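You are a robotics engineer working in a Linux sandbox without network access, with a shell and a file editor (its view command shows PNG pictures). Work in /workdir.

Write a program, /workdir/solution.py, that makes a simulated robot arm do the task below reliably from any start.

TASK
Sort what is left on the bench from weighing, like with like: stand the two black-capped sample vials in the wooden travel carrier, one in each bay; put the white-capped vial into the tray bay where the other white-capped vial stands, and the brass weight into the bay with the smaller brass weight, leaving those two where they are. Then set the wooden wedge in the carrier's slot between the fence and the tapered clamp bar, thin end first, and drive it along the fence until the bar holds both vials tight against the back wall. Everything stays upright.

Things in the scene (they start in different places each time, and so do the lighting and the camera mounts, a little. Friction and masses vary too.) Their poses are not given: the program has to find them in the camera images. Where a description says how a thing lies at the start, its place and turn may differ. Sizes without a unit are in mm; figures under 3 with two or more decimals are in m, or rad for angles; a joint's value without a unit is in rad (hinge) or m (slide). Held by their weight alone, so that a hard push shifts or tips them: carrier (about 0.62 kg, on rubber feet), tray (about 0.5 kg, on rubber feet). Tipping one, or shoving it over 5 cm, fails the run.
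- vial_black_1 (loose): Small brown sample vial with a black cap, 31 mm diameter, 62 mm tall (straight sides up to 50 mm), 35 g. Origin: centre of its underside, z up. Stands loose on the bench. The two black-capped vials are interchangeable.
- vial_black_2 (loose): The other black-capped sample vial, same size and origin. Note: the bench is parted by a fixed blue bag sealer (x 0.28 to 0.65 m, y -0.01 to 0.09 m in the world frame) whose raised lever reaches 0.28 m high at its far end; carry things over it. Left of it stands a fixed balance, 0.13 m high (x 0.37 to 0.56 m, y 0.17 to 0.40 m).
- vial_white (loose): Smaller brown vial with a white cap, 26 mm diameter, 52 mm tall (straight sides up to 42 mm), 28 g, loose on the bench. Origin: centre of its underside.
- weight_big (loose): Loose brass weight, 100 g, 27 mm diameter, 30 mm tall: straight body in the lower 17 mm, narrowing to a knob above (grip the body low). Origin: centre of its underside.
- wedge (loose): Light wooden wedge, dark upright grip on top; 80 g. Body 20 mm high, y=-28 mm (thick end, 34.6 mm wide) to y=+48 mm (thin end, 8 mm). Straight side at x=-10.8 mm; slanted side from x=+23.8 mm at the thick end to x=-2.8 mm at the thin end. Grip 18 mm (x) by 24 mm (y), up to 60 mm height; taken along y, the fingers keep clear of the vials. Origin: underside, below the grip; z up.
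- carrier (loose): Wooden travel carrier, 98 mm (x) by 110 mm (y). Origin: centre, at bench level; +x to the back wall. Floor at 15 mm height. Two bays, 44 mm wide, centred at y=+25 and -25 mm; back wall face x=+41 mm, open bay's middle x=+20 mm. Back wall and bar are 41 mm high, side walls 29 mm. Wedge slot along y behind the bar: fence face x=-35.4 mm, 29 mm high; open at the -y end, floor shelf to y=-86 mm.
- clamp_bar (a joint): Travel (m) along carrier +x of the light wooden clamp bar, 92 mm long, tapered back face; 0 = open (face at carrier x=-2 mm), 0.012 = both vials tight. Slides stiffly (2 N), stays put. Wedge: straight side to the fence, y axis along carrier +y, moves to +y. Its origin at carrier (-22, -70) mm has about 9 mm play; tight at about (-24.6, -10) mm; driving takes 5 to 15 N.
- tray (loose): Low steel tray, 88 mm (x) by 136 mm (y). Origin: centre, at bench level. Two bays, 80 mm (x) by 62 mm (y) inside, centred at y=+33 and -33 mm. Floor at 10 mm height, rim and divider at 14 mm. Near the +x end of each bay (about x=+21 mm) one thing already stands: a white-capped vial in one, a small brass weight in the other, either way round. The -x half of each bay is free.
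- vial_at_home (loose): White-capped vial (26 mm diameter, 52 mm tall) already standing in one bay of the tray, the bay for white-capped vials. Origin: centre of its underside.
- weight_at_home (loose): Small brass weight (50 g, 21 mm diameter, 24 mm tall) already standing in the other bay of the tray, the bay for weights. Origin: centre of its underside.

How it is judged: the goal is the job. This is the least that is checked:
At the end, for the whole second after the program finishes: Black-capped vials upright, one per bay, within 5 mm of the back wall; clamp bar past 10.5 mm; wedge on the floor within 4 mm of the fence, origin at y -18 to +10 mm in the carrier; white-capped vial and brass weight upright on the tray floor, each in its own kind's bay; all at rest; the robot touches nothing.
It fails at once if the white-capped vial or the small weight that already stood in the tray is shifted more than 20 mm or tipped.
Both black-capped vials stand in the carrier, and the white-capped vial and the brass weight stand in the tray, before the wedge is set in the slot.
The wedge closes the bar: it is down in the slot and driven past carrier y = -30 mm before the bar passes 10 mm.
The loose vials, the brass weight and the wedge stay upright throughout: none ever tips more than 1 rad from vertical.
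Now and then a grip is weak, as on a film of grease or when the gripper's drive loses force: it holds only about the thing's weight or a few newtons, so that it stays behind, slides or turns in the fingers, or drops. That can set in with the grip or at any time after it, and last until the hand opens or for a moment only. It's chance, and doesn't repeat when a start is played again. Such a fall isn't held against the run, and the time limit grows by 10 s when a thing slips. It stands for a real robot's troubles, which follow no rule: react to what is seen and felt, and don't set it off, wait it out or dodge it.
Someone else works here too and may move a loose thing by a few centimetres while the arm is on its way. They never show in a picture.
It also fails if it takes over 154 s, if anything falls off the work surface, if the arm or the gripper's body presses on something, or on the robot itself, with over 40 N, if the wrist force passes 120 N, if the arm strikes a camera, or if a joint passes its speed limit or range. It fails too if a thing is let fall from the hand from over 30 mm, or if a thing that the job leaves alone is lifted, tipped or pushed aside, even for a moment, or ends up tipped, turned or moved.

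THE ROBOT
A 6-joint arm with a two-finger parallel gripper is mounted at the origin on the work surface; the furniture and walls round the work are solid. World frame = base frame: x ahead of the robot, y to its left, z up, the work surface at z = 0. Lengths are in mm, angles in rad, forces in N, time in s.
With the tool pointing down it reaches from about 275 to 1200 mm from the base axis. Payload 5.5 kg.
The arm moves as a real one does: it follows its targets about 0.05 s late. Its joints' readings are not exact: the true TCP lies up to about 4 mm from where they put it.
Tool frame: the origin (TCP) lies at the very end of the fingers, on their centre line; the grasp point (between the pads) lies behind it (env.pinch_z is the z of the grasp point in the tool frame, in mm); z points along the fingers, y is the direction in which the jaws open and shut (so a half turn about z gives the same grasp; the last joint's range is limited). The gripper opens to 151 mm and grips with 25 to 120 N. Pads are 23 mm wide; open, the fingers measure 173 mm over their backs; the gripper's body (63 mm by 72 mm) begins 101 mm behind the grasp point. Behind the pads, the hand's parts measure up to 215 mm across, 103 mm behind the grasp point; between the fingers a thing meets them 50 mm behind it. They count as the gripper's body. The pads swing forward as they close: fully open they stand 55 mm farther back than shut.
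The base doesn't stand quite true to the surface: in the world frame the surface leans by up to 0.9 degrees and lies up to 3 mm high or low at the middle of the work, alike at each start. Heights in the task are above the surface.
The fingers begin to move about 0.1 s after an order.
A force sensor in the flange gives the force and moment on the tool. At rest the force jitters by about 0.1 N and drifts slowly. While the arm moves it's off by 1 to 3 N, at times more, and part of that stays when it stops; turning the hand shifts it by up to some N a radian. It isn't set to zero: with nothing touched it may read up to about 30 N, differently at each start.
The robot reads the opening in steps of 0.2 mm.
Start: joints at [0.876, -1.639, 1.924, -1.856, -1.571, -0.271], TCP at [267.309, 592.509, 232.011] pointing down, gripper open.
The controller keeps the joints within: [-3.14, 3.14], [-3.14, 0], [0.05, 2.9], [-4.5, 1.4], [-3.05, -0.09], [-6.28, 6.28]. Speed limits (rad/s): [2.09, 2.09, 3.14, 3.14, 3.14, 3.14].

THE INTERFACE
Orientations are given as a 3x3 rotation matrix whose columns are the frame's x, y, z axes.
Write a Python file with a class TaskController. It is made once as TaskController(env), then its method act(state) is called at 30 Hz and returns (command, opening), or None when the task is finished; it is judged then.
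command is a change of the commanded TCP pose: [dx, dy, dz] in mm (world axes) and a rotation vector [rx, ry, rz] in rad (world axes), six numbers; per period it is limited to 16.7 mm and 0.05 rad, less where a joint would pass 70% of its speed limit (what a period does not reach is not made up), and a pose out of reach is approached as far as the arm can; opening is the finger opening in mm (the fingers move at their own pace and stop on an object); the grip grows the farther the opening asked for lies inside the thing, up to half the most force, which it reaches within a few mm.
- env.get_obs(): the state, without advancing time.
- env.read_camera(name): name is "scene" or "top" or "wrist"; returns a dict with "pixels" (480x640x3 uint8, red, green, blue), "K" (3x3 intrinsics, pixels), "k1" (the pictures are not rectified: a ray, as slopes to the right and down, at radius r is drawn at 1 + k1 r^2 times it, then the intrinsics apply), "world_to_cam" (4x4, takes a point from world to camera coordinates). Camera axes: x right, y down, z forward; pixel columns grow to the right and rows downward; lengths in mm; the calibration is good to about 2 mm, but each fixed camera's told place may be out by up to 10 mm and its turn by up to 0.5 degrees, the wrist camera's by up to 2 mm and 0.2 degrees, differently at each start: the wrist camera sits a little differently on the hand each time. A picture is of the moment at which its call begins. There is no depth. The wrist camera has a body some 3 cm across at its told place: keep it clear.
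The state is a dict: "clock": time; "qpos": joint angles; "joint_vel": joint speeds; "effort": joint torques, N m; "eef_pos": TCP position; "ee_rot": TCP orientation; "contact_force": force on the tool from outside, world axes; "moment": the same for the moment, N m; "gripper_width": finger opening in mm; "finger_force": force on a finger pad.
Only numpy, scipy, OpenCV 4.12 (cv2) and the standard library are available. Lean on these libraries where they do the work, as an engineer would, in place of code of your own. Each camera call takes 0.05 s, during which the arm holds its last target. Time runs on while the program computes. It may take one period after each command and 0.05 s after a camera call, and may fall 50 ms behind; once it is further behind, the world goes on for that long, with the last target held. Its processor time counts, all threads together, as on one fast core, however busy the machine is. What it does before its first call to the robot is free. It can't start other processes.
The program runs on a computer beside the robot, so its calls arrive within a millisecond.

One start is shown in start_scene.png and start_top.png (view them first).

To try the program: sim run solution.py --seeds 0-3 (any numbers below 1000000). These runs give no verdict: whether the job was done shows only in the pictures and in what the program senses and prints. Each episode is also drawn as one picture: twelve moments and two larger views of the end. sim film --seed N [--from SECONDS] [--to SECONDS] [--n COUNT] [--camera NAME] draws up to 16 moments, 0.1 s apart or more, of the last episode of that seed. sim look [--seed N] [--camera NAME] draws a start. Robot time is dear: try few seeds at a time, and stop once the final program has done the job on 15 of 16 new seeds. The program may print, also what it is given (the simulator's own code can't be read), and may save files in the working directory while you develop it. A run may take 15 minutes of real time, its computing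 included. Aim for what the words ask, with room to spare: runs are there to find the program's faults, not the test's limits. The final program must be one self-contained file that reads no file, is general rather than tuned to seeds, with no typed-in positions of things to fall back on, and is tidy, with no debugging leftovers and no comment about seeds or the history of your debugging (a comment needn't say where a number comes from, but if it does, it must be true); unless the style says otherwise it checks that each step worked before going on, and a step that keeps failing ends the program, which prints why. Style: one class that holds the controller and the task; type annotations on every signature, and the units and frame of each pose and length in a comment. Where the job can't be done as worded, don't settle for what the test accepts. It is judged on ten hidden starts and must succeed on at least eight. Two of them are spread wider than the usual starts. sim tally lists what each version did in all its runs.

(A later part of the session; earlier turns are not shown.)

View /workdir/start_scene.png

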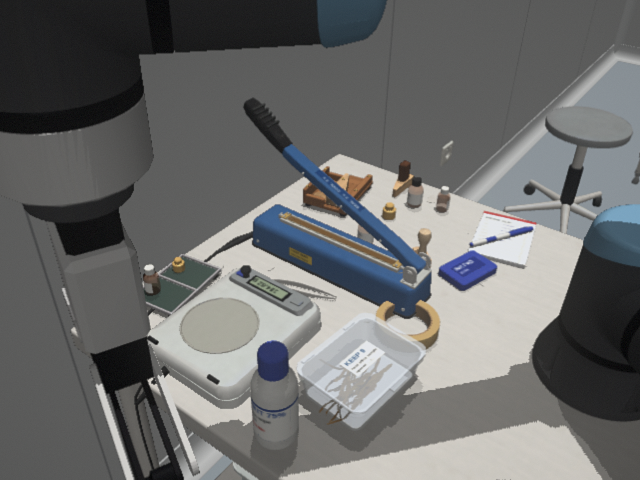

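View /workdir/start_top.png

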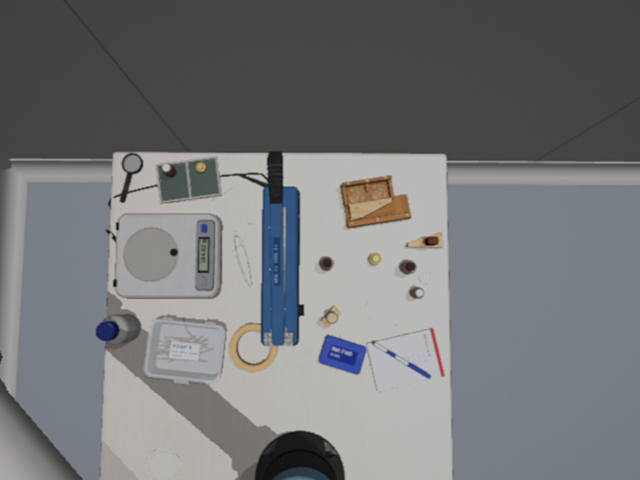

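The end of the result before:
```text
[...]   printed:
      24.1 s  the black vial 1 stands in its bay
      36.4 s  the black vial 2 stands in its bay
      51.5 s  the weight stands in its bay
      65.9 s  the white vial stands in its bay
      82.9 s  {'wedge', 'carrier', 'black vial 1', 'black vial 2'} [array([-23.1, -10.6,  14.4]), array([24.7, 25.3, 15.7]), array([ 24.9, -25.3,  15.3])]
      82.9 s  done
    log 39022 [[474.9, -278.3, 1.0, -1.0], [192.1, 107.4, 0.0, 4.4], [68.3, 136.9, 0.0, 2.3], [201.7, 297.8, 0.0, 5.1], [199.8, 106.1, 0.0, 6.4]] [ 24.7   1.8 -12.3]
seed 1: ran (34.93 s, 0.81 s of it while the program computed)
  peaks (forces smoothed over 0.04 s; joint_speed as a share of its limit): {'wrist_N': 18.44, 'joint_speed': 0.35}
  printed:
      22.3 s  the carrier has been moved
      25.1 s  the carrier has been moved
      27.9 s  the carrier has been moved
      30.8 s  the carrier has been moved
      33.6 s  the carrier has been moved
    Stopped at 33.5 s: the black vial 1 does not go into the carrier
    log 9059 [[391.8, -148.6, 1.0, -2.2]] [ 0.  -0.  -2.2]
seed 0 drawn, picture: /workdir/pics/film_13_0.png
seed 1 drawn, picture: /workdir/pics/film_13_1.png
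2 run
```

```bash
cd /workdir; python3 dev/rv.py 9059 f 19 26; cp m.png m2.png;  python3 dev/rv.py 39022 s 66 90; python3 dev/rv.py 39022 t 75.5 82 2
```

View /workdir/m2.png

View /workdir/m.png

View /workdir/pics/film_13_0.png

```text
 75.51 p  586.0 -173.9   87.2 d  -0.1   0.1  -4.0 F   0.4  -0.3   0.2 w  21.0  64.0 y -0.20 _set_down/_lower
 75.58 p  585.9 -173.8   83.7 d  -0.1  -0.0  -3.9 F   0.5  -0.9   0.3 w  21.0  64.0 y -0.20 _set_down/_lower
 75.64 p  585.8 -173.8   80.2 d   0.1  -0.1  -3.8 F   0.2  -0.7   1.0 w  21.0  64.0 y -0.20 _set_down/_lower
 75.71 p  585.8 -173.8   76.9 d   0.1  -0.1  -3.8 F   0.1  -0.4   0.2 w  21.0  64.0 y -0.20 _set_down/_lower
 75.78 p  585.8 -173.8   73.6 d   0.1  -0.1  -3.8 F   0.2  -0.0   0.7 w  21.0  64.0 y -0.20 _set_down/_lower
 75.84 p  585.8 -173.8   70.2 d   0.1  -0.1  -3.7 F  -0.2  -0.1   0.4 w  21.0  64.0 y -0.20 _set_down/_lower
 75.91 p  585.8 -173.8   66.9 d   0.0  -0.1  -3.0 F  -0.4   0.1   0.3 w  21.0  64.0 y -0.20 _set_down/_lower
 75.97 p  585.7 -173.7   64.1 d   0.2  -0.1  -1.3 F  -0.4  -0.8  -0.1 w  21.0  64.0 y -0.20 _set_down/_lower
 76.04 p  585.6 -173.6   62.6 d   0.2  -0.2  -0.6 F  -0.4  -0.5   0.2 w  21.0  64.0 y -0.20 _set_down/_lower
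 76.11 p  585.7 -173.7   61.9 d   0.1  -0.1  -0.7 F  -0.1  -0.3   0.6 w  21.0  64.0 y -0.20 _set_down/_lower
 76.17 p  585.8 -173.8   61.2 d   0.1  -0.1  -0.8 F  -0.2  -0.4   0.4 w  21.0  64.0 y -0.20 _set_down/_lower
 76.24 p  585.8 -173.8   60.4 d   0.1  -0.1  -0.9 F  -0.1  -0.0   0.0 w  21.0  64.0 y -0.20 _set_down/_lower
 76.31 p  585.8 -173.8   59.7 d   0.1  -0.1  -0.9 F  -0.1  -0.2  -0.0 w  21.0  64.0 y -0.20 _set_down/_lower
 76.38 p  585.8 -173.8   58.8 d   0.1  -0.0  -0.9 F  -0.3  -0.3   0.4 w  21.0  64.0 y -0.20 _set_down/_lower
 76.44 p  585.8 -173.8   58.0 d   0.1  -0.1  -0.8 F  -0.1   0.2   0.1 w  21.0  64.0 y -0.20 _set_down/_lower
 76.51 p  585.8 -173.8   57.2 d   0.1  -0.1  -0.9 F  -0.4  -0.2   0.1 w  21.0  64.0 y -0.20 _set_down/_lower
 76.58 p  585.8 -173.8   56.4 d   0.1  -0.1  -0.9 F  -0.3  -0.5   0.1 w  21.0  64.0 y -0.20 _set_down/_lower
 76.64 p  585.8 -173.8   55.6 d   0.1  -0.1  -0.8 F  -0.5   0.0   0.2 w  21.0  64.0 y -0.20 _set_down/_lower
 76.71 p  585.8 -173.8   54.8 d   0.1  -0.1  -0.9 F  -0.7  -0.4   0.6 w  21.0  64.0 y -0.20 _set_down/_lower
 76.78 p  585.8 -173.8   54.0 d   0.1  -0.1  -0.9 F  -0.7  -0.5  -0.1 w  21.0  64.0 y -0.20 _set_down/_lower
 76.84 p  585.8 -173.8   53.2 d   0.1  -0.1  -0.8 F  -0.6  -0.5   0.6 w  21.0  64.0 y -0.20 _set_down/_lower
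 76.91 p  585.8 -173.8   52.4 d   0.1  -0.1  -0.8 F  -1.3  -0.8   2.4 w  21.0  64.6 y -0.20 _set_down/_lower
 76.97 p  586.1 -174.0   52.1 d  -0.3   0.2   0.0 F  -2.4   0.7  12.2 w  21.0  66.0 y -0.20 _set_down/_ease/_wait
 77.04 p  586.1 -173.9   52.4 d  -0.2   0.1  -0.2 F  -0.4  -0.1   2.6 w  21.0  64.5 y -0.20 _set_down/_ease/_wait
 77.11 p  586.1 -173.8   52.4 d  -0.2   1.6  -0.2 F  -0.5  -1.7   3.2 w  21.0  64.6 y -0.20 _drive
 77.17 p  586.1 -172.6   52.4 d  -0.2   2.1  -0.3 F  -0.2  -1.3   3.1 w  21.0  64.6 y -0.20 _drive
 77.24 p  586.2 -170.9   52.4 d  -0.2   2.1  -0.3 F  -0.6  -0.8   4.2 w  21.0  64.6 y -0.20 _drive
 77.31 p  586.2 -169.2   52.4 d  -0.2   2.1  -0.3 F  -1.2  -1.9   4.2 w  21.0  64.6 y -0.20 _drive
 77.38 p  586.2 -167.5   52.3 d  -0.2   2.1  -0.3 F  -0.0  -1.3   3.8 w  21.0  64.6 y -0.20 _drive
 77.44 p  586.3 -165.8   52.4 d  -0.2   2.1  -0.3 F  -0.2  -1.6   4.0 w  21.0  64.7 y -0.20 _drive
 77.51 p  586.4 -164.1   52.4 d  -0.2   2.1  -0.3 F   0.1  -2.0   4.0 w  21.0  64.7 y -0.20 _drive
 77.58 p  586.4 -162.5   52.4 d  -0.2   2.1  -0.3 F  -0.1  -1.5   4.2 w  21.0  64.8 y -0.20 _drive
 77.64 p  586.4 -160.8   52.4 d  -0.2   2.2  -0.4 F  -0.5  -1.6   3.8 w  21.0  64.8 y -0.20 _drive
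 77.71 p  586.5 -159.1   52.4 d  -0.3   2.2  -0.4 F  -0.5  -1.6   4.3 w  21.0  64.8 y -0.20 _drive
 77.78 p  586.6 -157.4   52.4 d  -0.2   2.1  -0.4 F   0.1  -2.3   4.7 w  21.0  64.8 y -0.20 _drive
 77.84 p  586.7 -155.7   52.4 d   0.3   2.1  -0.4 F  -0.3  -2.1   5.2 w  21.0  64.9 y -0.20 _drive
 77.91 p  587.1 -154.2   52.4 d   0.3   2.1  -0.4 F  -0.0  -2.8   4.8 w  21.0  64.9 y -0.20 _drive
 77.97 p  587.7 -152.6   52.4 d  -0.2   2.2  -0.4 F   0.1  -2.0   5.3 w  21.0  64.9 y -0.20 _drive
 78.04 p  587.9 -150.9   52.4 d  -0.1   2.2  -0.4 F  -0.9  -2.6   5.2 w  21.0  64.9 y -0.20 _drive
 78.11 p  588.1 -149.2   52.4 d  -0.0   2.1  -0.4 F  -0.8  -2.0   5.6 w  21.0  64.9 y -0.20 _drive
 78.17 p  588.4 -147.6   52.5 d  -0.0   2.2  -0.4 F  -0.4  -1.4   5.2 w  21.0  64.9 y -0.20 _drive
 78.24 p  588.7 -146.0   52.5 d  -0.0   2.2  -0.4 F  -0.4  -1.8   5.3 w  21.0  64.9 y -0.20 _drive
 78.31 p  588.9 -144.5   52.5 d   0.0   2.3  -0.4 F  -2.5  -3.6   6.5 w  21.0  65.2 y -0.20 _drive
 78.38 p  589.1 -142.8   52.5 d   0.1   2.3  -0.4 F  -2.8  -2.9   7.0 w  21.0  65.2 y -0.20 _drive
 78.44 p  589.4 -141.2   52.5 d   0.0   2.3  -0.4 F  -3.1  -3.2   6.6 w  21.0  65.2 y -0.20 _drive
 78.51 p  589.6 -139.5   52.5 d   0.1   2.3  -0.4 F  -3.0  -3.5   6.8 w  21.0  65.2 y -0.20 _drive
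 78.58 p  589.8 -137.9   52.5 d   0.1   2.3  -0.4 F  -2.7  -3.6   6.9 w  21.0  65.2 y -0.20 _drive
 78.64 p  590.1 -136.2   52.5 d   0.1   2.3  -0.4 F  -2.8  -3.5   6.3 w  21.0  65.2 y -0.20 _drive
 78.71 p  590.3 -134.5   52.5 d   0.1   2.3  -0.3 F  -3.1  -2.9   6.4 w  21.0  65.2 y -0.20 _drive
 78.78 p  590.6 -132.9   52.5 d   0.1   2.2  -0.4 F  -2.6  -2.8   6.8 w  21.0  65.2 y -0.20 _drive
 78.84 p  590.8 -131.2   52.5 d   0.1   2.3  -0.3 F  -2.1  -3.2   5.8 w  21.0  65.1 y -0.20 _drive
 78.91 p  591.1 -129.6   52.6 d   0.1   2.3  -0.4 F  -1.9  -2.8   5.3 w  21.0  65.0 y -0.20 _drive
 78.97 p  591.4 -128.0   52.6 d   0.0   2.3  -0.4 F  -2.2  -3.2   5.5 w  21.0  65.0 y -0.20 _drive
 79.04 p  591.7 -126.3   52.6 d   0.0   2.3  -0.4 F  -1.5  -3.8   5.3 w  21.0  65.0 y -0.20 _drive
 79.11 p  592.0 -124.8   52.7 d  -0.2   1.4  -0.4 F  -1.0  -2.4   4.9 w  21.0  64.9 y -0.20 _drive
 79.17 p  592.1 -123.8   52.6 d  -0.2   1.1  -0.4 F  -0.9  -3.4   4.9 w  21.0  64.9 y -0.20 _drive
 79.24 p  592.2 -123.2   52.6 d  -0.2   1.2  -0.4 F  -0.9  -3.7   5.0 w  21.0  64.9 y -0.20 _drive
 79.31 p  592.3 -122.6   52.6 d  -0.2   1.2  -0.4 F  -0.5  -4.2   4.7 w  21.0  64.9 y -0.20 _drive
 79.38 p  592.4 -121.9   52.6 d  -0.2   1.2  -0.4 F  -0.2  -3.8   5.0 w  21.0  64.9 y -0.20 _drive
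 79.44 p  592.6 -121.3   52.6 d  -0.2   1.2  -0.4 F  -0.2  -3.8   4.9 w  21.0  64.9 y -0.20 _drive
 79.51 p  592.7 -120.6   52.6 d  -0.2   1.2  -0.4 F   0.1  -3.8   4.8 w  21.0  64.9 y -0.20 _drive
 79.58 p  592.8 -119.9   52.6 d  -0.3   1.2  -0.4 F   0.1  -3.7   5.0 w  21.0  64.9 y -0.20 _drive
 79.64 p  592.9 -119.3   52.7 d  -0.3   1.2  -0.5 F  -0.4  -4.0   4.8 w  21.0  64.9 y -0.20 _drive
 79.71 p  593.1 -118.7   52.7 d  -0.3   1.2  -0.5 F  -0.2  -4.1   4.7 w  21.0  64.9 y -0.20 _drive
 79.78 p  593.1 -118.0   52.7 d  -0.3   1.2  -0.5 F   0.0  -4.6   4.9 w  21.0  64.9 y -0.20 _drive
 79.84 p  593.3 -117.3   52.7 d  -0.3   1.2  -0.5 F   0.0  -4.5   4.8 w  21.0  64.9 y -0.20 _drive
 79.91 p  593.4 -116.7   52.7 d  -0.3   1.2  -0.5 F  -0.1  -3.9   4.7 w  21.0  64.9 y -0.20 _drive
 79.97 p  593.5 -116.1   52.7 d  -0.3   1.2  -0.5 F   0.2  -3.9   4.2 w  21.0  64.9 y -0.20 _drive
 80.04 p  593.6 -115.4   52.7 d  -0.3   1.2  -0.5 F   0.2  -4.5   4.3 w  21.0  64.9 y -0.20 _drive
 80.11 p  593.7 -114.7   52.7 d  -0.3   1.2  -0.5 F   0.5  -4.3   4.4 w  21.0  64.9 y -0.20 _drive
 80.17 p  593.9 -114.1   52.7 d  -0.3   1.3  -0.5 F   0.3  -4.3   4.2 w  21.0  64.9 y -0.20 _drive
 80.24 p  594.0 -113.5   52.7 d  -0.4   1.3  -0.5 F  -0.8  -5.3   5.5 w  21.0  65.0 y -0.20 _drive
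 80.31 p  594.1 -112.9   52.7 d  -0.4   1.4  -0.6 F  -0.9  -5.2   5.5 w  21.0  65.0 y -0.20 _drive
 80.38 p  594.2 -112.2   52.7 d  -0.4   1.4  -0.6 F  -0.6  -5.1   5.4 w  21.0  65.0 y -0.20 _drive
 80.44 p  594.3 -111.6   52.7 d  -0.3   1.4  -0.6 F  -0.0  -5.2   5.6 w  21.0  65.0 y -0.20 _drive
 80.51 p  594.3 -110.9   52.7 d  -0.3   1.4  -0.5 F  -0.8  -5.5   5.7 w  21.0  65.0 y -0.20 _drive
 80.58 p  594.5 -110.3   52.8 d  -0.4   1.4  -0.6 F  -0.4  -5.0   5.2 w  21.0  65.0 y -0.20 _drive
 80.64 p  594.5 -109.6   52.7 d  -0.3   1.4  -0.5 F  -1.0  -5.0   4.8 w  21.0  65.0 y -0.20 _drive
 80.71 p  594.7 -108.9   52.7 d  -0.4   1.0  -0.5 F  -0.9  -5.2   5.2 w  21.0  65.0 y -0.20 _drive
 80.78 p  594.7 -108.5   52.8 d  -0.5   0.4  -0.4 F  -0.0  -4.2   3.9 w  21.0  64.8 y -0.20 _drive
 80.84 p  594.7 -108.5   52.8 d  -0.4   0.4  -0.4 F   0.5  -3.9   2.7 w  21.0  64.6 y -0.20 _drive
 80.91 p  594.7 -108.6   52.8 d  -0.4   0.4  -0.4 F   0.7  -3.8   2.1 w  21.0  64.5 y -0.20 _drive
 80.97 p  594.6 -108.6   52.8 d  -0.4   0.3  -0.3 F   0.8  -3.2   1.7 w  21.0  64.5 y -0.20 _drive
 81.04 p  594.7 -108.6   52.8 d  -0.4   0.3  -0.3 F   0.9  -3.0   1.5 w  21.0  64.5 y -0.20 _let_go/_fingers/_wait
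 81.11 p  594.7 -108.6   52.8 d  -0.4   0.3  -0.3 F   0.9  -2.9   1.6 w  21.0  64.5 y -0.20 _let_go/_fingers/_wait
 81.17 p  594.6 -108.5   52.7 d  -0.3   0.2  -0.2 F  -1.1  -0.2   0.6 w  24.7   0.0 y -0.20 _let_go/_fingers/_wait
 81.24 p  594.3 -108.3   52.5 d  -0.0   0.0  -0.0 F  -0.0  -0.4   0.9 w  33.5   0.0 y -0.20 _let_go/_fingers
 81.31 p  594.3 -108.2   52.5 d   0.0  -0.0  -0.0 F  -0.1  -0.4   0.9 w  34.1   0.0 y -0.20 _let_go/_fingers
 81.38 p  594.3 -108.2   52.5 d   0.0  -0.1   0.8 F  -0.1  -0.3   0.8 w  34.1   0.0 y -0.20 _let_go/_rise/_line/_follow
 81.44 p  594.1 -108.2   53.1 d   0.2  -0.1   3.4 F  -0.3  -0.4  -0.3 w  34.1   0.0 y -0.20 _let_go/_rise/_line/_follow
 81.51 p  594.0 -108.1   55.7 d   0.3  -0.1   7.6 F  -0.2  -0.5  -0.9 w  34.1   0.0 y -0.20 _let_go/_rise/_line/_follow
 81.58 p  593.8 -108.0   61.7 d   0.4  -0.2  10.8 F   0.1  -1.0  -0.7 w  34.1   0.0 y -0.20 _let_go/_rise/_line/_follow
 81.64 p  594.0 -108.1   70.7 d   0.3  -0.2  11.6 F  -1.0  -0.7   0.3 w  34.1   0.0 y -0.20 _let_go/_rise/_line/_follow
 81.71 p  594.2 -108.2   80.7 d   0.1  -0.1   9.7 F   0.0   0.1   1.3 w  34.1   0.0 y -0.20 _let_go/_rise/_line/_follow
 81.78 p  594.4 -108.3   89.4 d  -0.1   0.1   5.9 F  -0.2   0.1   2.9 w  34.1   0.0 y -0.20 _let_go/_rise/_line/_follow
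 81.84 p  594.7 -108.4   95.2 d  -0.4   0.1   1.9 F   0.1   0.4   1.9 w  34.1   0.0 y -0.20 _let_go/_rise/_line/_follow
 81.91 p  594.7 -108.4   97.4 d  -0.4   0.2  -0.2 F  -0.3  -0.7   1.0 w  34.1   0.0 y -0.20 _let_go/_rise/_line/_follow
 81.97 p  594.6 -108.4   97.7 d  -0.6   0.2  -0.1 F  -0.4  -0.8   0.7 w  34.1   0.0 y -0.20 _inspect/_travel/_follow
```

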